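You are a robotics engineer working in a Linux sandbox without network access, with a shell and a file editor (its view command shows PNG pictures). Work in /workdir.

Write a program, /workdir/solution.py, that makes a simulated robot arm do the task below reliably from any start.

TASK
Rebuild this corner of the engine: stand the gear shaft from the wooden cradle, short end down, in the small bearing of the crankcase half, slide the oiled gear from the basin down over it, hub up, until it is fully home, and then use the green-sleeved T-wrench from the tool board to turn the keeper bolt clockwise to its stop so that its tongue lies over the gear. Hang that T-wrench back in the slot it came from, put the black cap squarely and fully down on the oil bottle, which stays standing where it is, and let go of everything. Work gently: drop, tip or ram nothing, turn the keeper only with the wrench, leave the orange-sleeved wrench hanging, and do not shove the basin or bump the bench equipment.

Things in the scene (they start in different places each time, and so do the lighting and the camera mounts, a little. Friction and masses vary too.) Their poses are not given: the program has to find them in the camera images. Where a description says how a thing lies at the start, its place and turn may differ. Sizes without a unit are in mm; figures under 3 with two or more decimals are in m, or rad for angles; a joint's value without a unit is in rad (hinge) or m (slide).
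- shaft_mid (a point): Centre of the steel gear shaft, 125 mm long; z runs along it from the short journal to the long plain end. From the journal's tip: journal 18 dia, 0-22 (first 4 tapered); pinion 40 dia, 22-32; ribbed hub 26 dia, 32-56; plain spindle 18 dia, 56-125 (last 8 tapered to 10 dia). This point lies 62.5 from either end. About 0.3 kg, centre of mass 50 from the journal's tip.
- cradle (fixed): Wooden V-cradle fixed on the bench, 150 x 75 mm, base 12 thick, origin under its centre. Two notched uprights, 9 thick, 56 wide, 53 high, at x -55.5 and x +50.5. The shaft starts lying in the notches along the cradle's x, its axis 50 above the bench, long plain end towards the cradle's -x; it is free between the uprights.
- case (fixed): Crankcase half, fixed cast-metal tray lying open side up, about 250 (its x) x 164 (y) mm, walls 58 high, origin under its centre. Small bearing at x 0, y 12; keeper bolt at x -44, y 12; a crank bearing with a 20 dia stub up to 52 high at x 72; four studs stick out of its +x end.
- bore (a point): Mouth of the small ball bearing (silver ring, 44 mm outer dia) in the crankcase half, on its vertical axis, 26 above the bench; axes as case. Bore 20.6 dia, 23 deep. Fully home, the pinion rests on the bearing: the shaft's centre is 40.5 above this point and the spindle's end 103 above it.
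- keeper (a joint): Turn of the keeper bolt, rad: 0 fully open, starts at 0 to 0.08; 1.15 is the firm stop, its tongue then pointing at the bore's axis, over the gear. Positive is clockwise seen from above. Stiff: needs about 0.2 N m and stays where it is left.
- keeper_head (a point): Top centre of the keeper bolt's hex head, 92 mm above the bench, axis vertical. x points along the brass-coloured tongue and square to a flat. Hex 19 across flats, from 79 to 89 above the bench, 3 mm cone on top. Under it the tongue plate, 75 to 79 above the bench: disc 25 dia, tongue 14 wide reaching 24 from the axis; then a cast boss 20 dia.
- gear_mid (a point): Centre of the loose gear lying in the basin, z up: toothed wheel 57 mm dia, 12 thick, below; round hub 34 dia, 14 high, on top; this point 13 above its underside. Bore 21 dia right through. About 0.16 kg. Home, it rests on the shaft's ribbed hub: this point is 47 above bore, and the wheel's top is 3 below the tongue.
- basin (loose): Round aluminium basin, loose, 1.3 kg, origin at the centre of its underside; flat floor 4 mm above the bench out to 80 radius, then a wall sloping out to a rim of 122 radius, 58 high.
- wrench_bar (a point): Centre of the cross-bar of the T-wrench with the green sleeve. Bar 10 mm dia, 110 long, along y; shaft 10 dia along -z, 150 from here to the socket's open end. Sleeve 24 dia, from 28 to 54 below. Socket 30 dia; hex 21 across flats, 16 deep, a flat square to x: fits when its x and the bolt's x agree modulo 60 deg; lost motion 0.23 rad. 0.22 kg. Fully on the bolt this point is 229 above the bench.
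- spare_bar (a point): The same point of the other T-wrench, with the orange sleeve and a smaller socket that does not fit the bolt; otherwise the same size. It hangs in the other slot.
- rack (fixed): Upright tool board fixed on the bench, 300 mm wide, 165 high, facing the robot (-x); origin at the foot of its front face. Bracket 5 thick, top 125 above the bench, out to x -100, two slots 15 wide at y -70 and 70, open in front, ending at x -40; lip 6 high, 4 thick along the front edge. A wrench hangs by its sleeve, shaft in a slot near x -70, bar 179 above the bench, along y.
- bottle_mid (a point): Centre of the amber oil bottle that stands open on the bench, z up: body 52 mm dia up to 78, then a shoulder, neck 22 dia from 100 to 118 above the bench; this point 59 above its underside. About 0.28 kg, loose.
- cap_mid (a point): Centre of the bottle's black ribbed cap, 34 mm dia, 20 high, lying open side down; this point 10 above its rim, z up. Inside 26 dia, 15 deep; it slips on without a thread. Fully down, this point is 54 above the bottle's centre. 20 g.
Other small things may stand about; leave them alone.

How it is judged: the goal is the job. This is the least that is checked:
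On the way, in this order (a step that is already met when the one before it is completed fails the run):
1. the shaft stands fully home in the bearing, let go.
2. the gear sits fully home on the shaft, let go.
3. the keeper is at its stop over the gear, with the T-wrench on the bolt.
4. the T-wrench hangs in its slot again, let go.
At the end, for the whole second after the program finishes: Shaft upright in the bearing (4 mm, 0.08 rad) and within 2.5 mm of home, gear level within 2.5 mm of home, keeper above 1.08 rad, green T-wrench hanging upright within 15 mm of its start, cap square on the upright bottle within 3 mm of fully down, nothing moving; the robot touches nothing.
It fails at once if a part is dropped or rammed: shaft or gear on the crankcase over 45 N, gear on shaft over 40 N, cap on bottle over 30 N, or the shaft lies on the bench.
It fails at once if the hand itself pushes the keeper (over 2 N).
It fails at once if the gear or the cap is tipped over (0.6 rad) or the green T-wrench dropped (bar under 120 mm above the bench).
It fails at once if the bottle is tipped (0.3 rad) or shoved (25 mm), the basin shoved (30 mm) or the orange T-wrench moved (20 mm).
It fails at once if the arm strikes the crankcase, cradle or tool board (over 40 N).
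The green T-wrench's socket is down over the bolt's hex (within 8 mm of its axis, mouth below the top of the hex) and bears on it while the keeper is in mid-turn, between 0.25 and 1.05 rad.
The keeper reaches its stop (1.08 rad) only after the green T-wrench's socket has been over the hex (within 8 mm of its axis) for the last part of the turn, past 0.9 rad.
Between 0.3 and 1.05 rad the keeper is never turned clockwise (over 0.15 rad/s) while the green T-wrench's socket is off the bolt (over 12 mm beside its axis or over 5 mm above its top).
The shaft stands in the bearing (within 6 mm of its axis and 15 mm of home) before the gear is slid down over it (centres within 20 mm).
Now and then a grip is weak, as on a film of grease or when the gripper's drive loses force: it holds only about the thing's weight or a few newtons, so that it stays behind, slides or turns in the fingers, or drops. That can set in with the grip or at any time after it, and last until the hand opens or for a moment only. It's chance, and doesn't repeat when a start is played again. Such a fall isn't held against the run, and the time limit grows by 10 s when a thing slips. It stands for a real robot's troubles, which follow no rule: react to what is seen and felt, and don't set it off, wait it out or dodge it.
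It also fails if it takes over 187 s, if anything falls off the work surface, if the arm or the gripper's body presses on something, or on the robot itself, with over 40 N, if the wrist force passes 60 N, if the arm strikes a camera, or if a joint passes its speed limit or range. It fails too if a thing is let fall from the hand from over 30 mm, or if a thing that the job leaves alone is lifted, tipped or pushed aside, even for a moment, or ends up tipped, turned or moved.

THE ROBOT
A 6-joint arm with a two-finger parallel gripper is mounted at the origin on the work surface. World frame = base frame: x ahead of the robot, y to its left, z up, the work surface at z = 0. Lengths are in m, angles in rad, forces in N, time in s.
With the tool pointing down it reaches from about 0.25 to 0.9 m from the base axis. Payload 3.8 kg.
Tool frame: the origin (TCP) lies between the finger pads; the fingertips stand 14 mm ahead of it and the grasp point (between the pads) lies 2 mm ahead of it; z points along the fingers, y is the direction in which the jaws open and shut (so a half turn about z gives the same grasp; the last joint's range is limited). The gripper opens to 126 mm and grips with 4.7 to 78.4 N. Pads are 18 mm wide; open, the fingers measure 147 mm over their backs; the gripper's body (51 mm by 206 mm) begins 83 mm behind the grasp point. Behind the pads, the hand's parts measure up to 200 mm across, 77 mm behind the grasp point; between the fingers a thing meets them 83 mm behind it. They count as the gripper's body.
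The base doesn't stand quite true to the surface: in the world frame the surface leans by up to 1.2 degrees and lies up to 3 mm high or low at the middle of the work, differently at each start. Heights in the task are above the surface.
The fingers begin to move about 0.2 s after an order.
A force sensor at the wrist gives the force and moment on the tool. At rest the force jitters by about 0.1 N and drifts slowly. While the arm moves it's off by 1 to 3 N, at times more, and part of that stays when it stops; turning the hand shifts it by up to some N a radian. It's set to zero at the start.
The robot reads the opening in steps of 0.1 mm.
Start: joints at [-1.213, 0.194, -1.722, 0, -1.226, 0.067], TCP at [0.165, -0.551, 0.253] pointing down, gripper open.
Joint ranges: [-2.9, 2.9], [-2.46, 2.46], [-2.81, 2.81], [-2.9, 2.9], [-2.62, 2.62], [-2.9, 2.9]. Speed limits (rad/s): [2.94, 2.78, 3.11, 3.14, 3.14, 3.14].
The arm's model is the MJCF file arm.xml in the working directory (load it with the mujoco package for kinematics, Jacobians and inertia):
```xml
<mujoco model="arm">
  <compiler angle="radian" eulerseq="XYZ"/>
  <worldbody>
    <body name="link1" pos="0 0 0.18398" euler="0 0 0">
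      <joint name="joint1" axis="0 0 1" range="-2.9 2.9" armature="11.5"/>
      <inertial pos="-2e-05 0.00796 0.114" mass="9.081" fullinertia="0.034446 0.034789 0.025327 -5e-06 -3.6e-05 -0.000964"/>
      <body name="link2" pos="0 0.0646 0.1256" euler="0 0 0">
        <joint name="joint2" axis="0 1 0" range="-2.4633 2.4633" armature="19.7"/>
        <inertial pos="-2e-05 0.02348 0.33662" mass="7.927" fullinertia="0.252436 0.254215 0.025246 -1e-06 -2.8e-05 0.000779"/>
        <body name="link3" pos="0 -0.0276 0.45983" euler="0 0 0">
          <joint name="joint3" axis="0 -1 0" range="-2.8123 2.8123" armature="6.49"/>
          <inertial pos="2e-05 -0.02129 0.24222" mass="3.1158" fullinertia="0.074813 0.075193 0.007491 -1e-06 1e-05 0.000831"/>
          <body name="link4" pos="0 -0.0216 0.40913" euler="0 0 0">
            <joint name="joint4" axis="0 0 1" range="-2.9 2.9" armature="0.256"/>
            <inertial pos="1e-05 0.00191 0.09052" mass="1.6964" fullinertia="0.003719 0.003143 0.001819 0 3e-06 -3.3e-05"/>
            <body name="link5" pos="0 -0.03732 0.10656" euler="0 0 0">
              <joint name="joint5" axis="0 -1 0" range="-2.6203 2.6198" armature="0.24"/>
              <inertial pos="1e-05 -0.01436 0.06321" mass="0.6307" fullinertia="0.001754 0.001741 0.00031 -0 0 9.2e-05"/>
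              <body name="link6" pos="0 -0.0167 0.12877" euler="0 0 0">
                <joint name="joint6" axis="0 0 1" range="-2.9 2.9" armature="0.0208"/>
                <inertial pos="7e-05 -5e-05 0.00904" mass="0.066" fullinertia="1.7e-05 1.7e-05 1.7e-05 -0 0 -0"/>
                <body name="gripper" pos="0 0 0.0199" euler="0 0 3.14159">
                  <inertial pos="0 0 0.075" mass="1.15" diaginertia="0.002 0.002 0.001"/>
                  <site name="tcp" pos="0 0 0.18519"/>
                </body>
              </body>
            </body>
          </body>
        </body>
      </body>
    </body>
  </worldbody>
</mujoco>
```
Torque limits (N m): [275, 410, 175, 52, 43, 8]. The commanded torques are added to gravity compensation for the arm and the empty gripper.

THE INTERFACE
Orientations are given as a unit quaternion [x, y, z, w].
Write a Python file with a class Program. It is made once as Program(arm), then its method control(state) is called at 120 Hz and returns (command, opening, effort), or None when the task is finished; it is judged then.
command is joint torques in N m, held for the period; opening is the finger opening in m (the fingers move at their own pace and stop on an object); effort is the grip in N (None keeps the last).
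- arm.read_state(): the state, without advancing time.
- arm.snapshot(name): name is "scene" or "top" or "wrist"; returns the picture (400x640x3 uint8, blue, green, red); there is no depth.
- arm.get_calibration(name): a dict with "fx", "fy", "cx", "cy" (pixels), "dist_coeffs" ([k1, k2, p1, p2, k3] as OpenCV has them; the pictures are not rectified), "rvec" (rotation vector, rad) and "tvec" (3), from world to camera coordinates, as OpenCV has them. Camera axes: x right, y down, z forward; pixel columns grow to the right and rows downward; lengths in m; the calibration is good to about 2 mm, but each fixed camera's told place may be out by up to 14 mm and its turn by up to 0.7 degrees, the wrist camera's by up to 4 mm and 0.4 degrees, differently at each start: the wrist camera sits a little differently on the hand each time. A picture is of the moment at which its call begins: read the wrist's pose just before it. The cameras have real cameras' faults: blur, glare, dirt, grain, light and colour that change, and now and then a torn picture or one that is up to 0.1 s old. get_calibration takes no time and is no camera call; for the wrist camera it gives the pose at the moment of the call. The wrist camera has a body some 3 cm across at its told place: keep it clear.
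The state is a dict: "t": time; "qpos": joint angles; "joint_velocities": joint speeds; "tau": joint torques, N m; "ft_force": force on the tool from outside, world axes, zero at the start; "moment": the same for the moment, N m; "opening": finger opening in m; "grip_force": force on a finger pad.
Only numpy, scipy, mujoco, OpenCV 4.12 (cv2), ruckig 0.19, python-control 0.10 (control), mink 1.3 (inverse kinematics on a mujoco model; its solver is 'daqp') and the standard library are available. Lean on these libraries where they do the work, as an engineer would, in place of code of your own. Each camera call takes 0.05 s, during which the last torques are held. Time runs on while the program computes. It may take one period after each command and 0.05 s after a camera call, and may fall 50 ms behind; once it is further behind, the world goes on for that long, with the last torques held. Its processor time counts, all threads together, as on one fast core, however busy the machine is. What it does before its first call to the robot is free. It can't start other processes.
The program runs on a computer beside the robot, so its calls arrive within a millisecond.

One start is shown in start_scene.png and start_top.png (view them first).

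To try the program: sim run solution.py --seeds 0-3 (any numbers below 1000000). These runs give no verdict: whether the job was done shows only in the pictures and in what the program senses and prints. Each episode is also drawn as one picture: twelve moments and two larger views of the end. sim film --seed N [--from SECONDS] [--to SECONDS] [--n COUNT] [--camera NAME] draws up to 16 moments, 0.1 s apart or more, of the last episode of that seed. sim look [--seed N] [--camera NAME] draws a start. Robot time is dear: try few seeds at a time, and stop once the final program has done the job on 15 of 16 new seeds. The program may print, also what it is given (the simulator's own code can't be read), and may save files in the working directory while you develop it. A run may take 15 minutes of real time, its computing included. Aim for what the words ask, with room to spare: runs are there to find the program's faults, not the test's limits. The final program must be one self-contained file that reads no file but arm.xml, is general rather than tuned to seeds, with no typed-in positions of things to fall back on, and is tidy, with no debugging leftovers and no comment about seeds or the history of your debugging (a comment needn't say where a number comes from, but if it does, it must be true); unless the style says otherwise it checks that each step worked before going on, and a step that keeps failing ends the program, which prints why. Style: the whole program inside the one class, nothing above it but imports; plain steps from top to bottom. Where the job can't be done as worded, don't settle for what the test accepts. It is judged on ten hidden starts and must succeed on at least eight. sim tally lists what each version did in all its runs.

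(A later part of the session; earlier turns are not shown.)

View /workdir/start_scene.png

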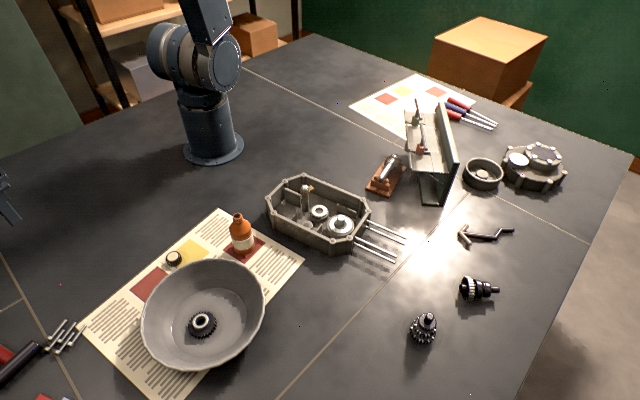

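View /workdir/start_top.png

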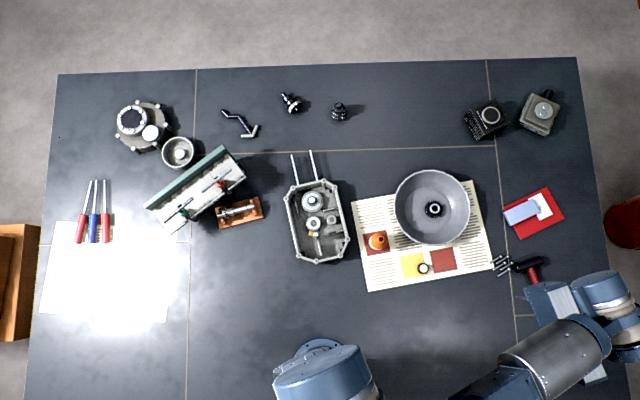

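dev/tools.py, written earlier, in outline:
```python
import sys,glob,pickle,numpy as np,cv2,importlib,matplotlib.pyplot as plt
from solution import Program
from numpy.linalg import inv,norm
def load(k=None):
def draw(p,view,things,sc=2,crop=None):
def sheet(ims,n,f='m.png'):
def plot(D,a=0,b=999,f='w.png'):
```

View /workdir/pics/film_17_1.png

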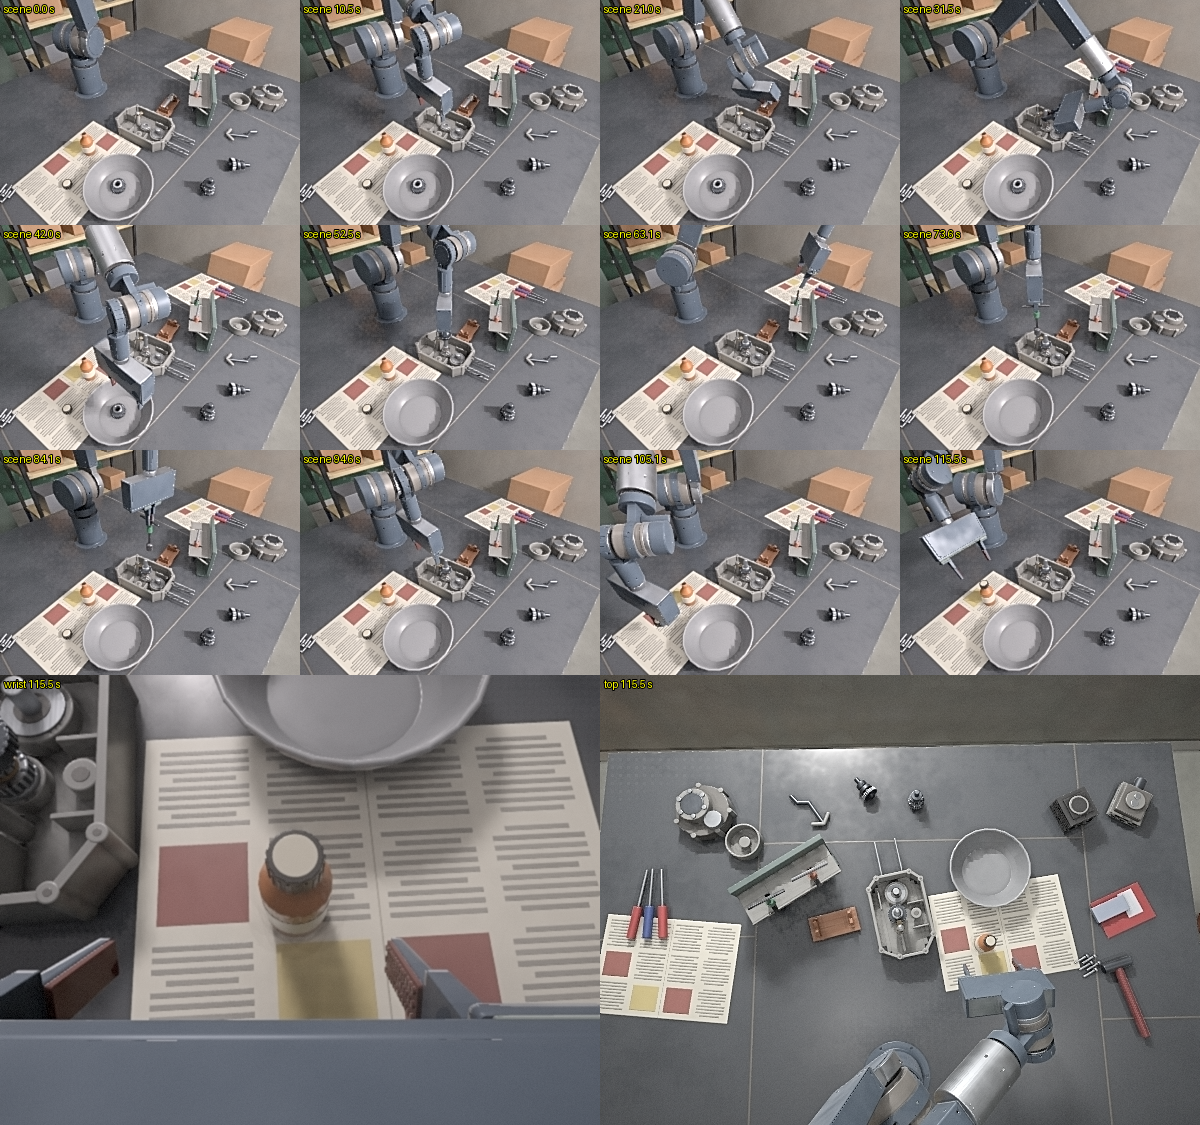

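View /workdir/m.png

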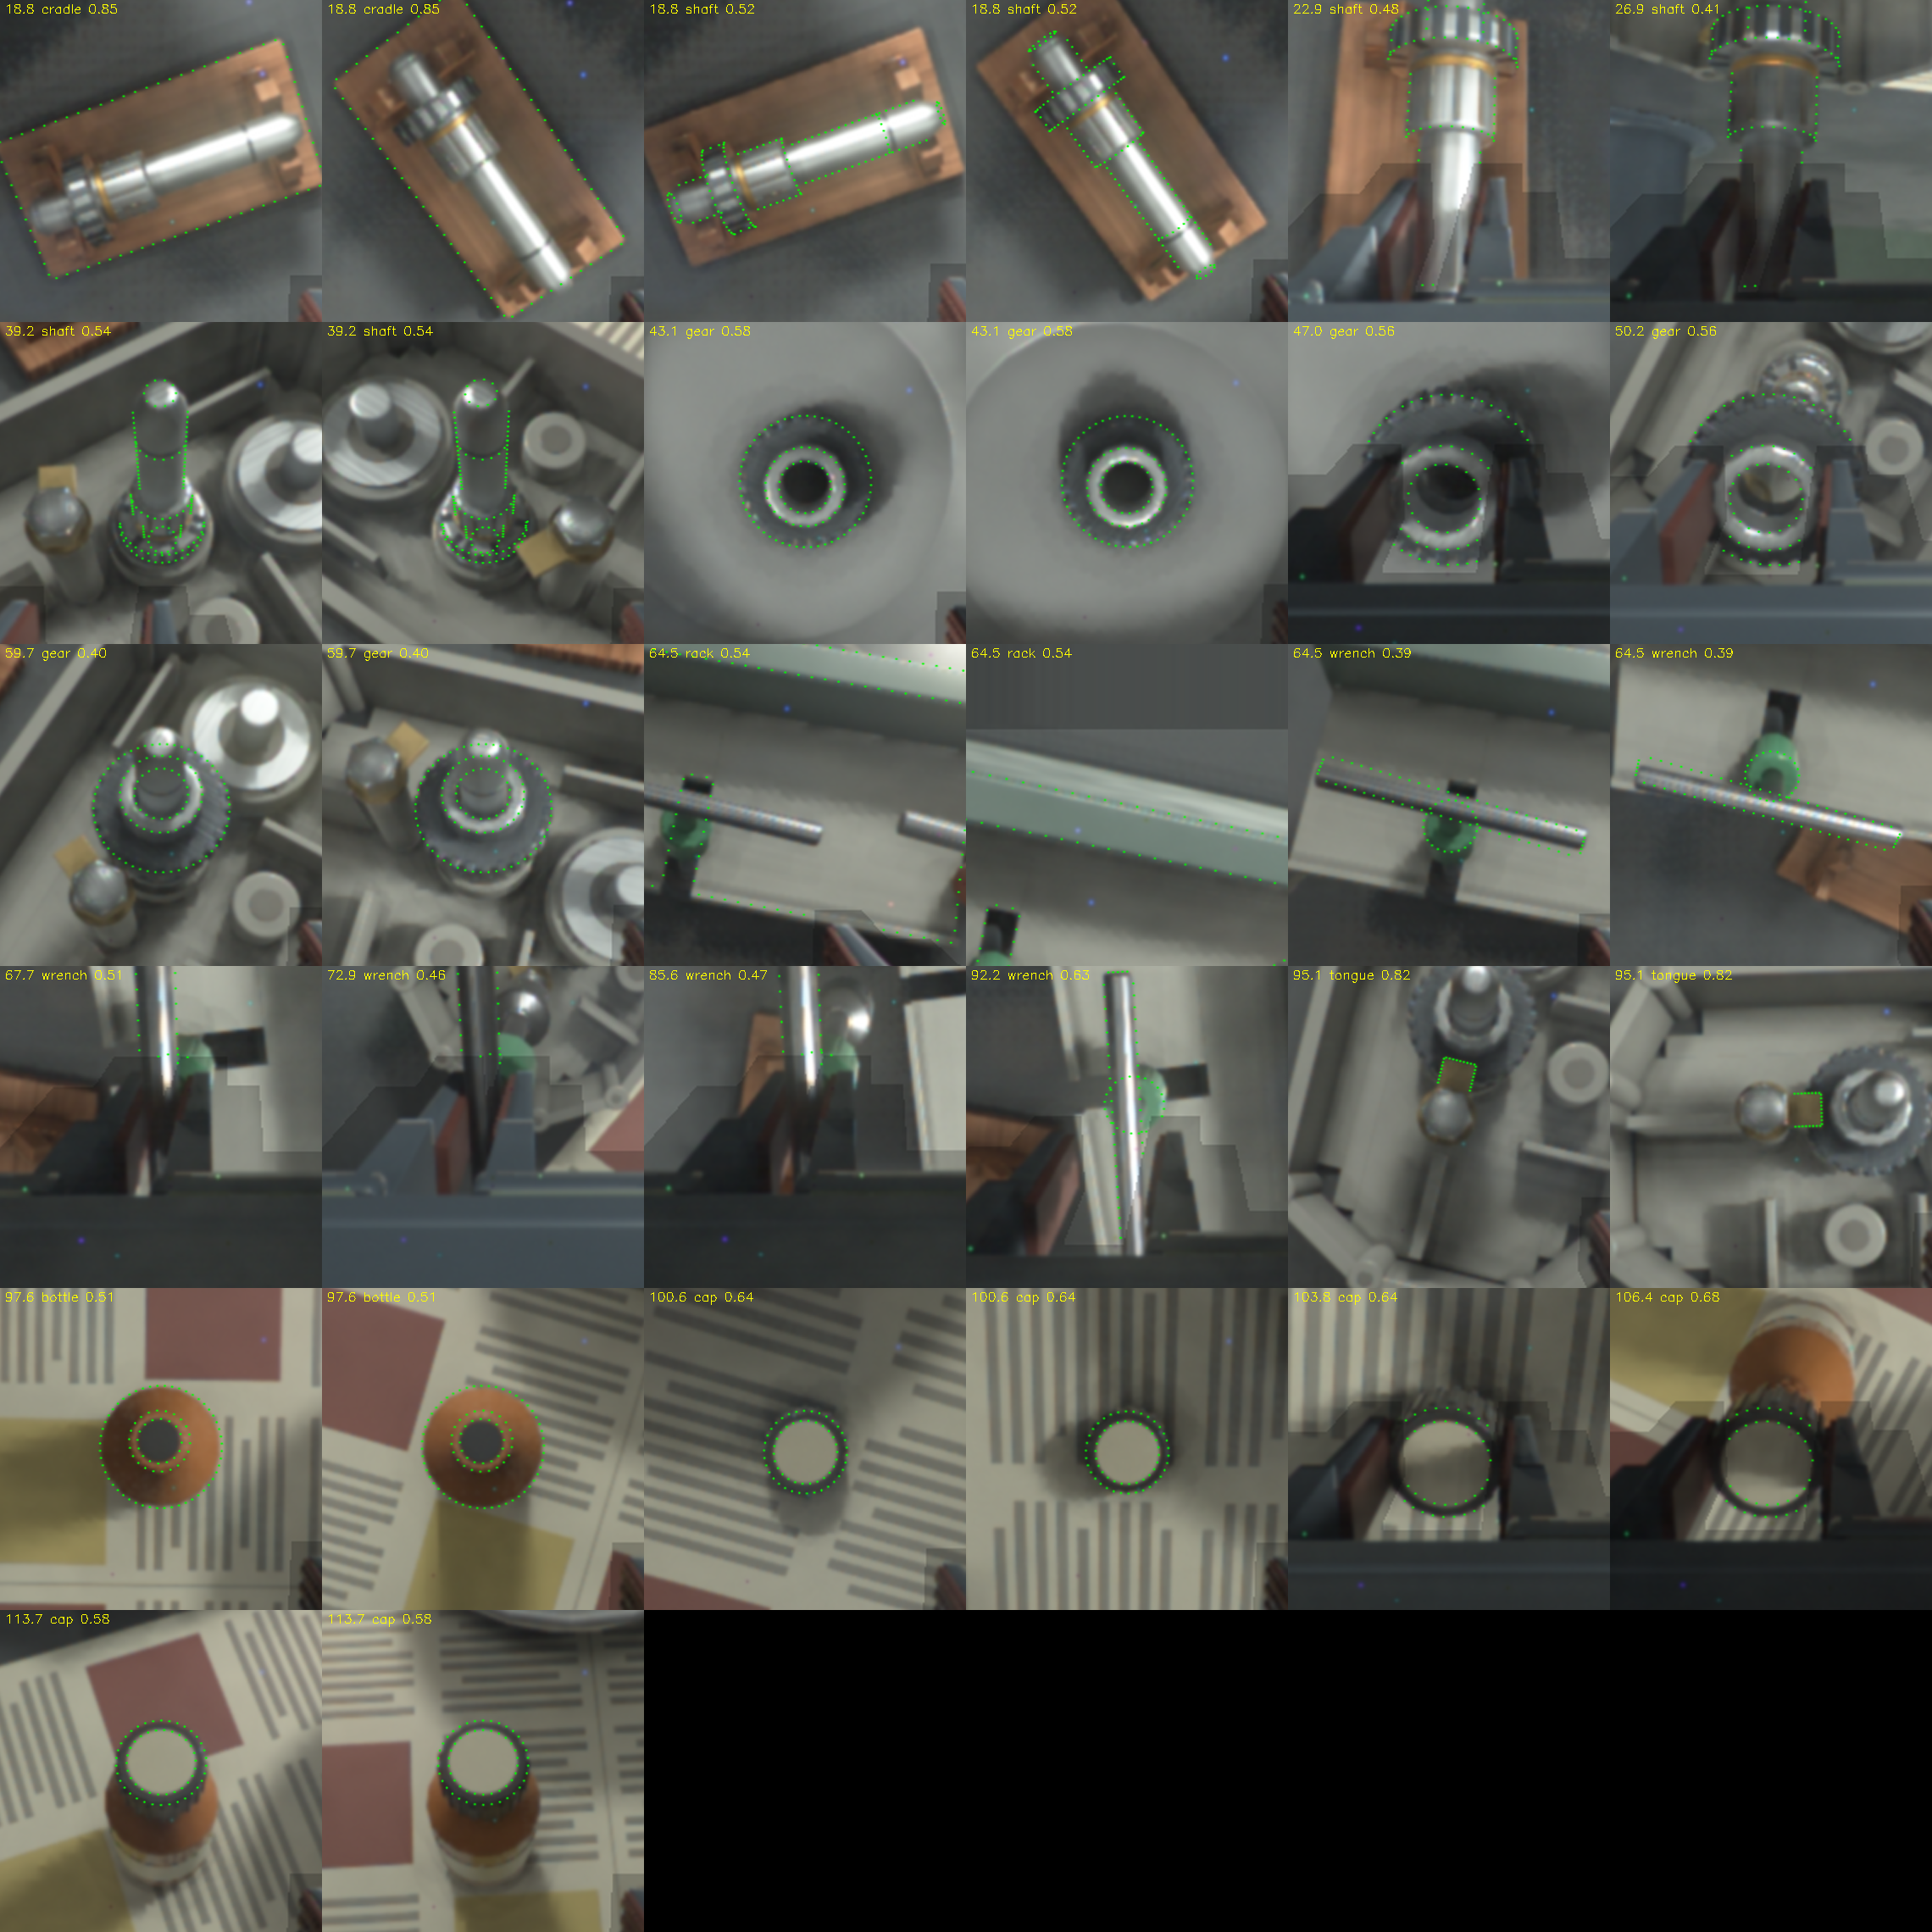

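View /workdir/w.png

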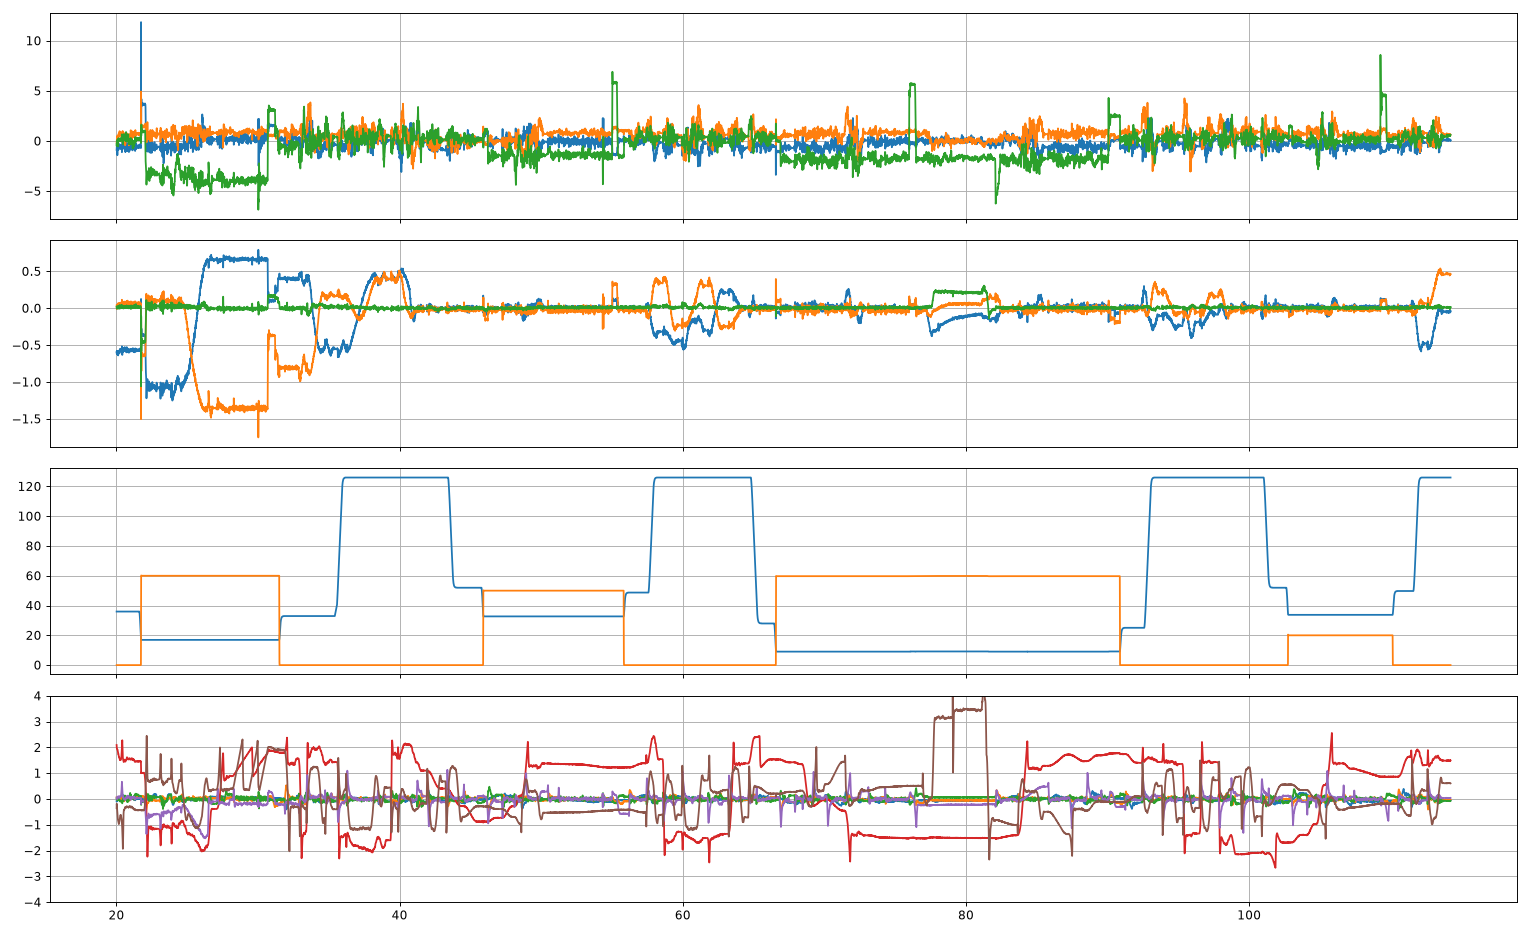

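```bash
cd /workdir; python -c "
import sys;sys.path.insert(0,'dev')
from tools import *
p,D,V=load();plot(D,75.5,83.5)
f=max([f for f in D['fits'] if f[1]=='wrench' and f[0]<65],key=lambda f:f[5])
ims=[draw(p,V[i],[('wrench',f[4])],4,700) for i in f[2]]
g=[f for f in D['fits'] if f[1]=='wrench' and 66<f[0]<90]
ims+=[draw(p,V[h[2][0]],[('wrench',h[3]@p.pose((0,0,-.05))@p.pose((0,0,.05)))],2)[:,250:950].repeat(1,0) for h in g]
ims=[cv2.resize(i,(700,700)) for i in ims]
sheet(ims,3)
"
```

View /workdir/m.png

View /workdir/w.png

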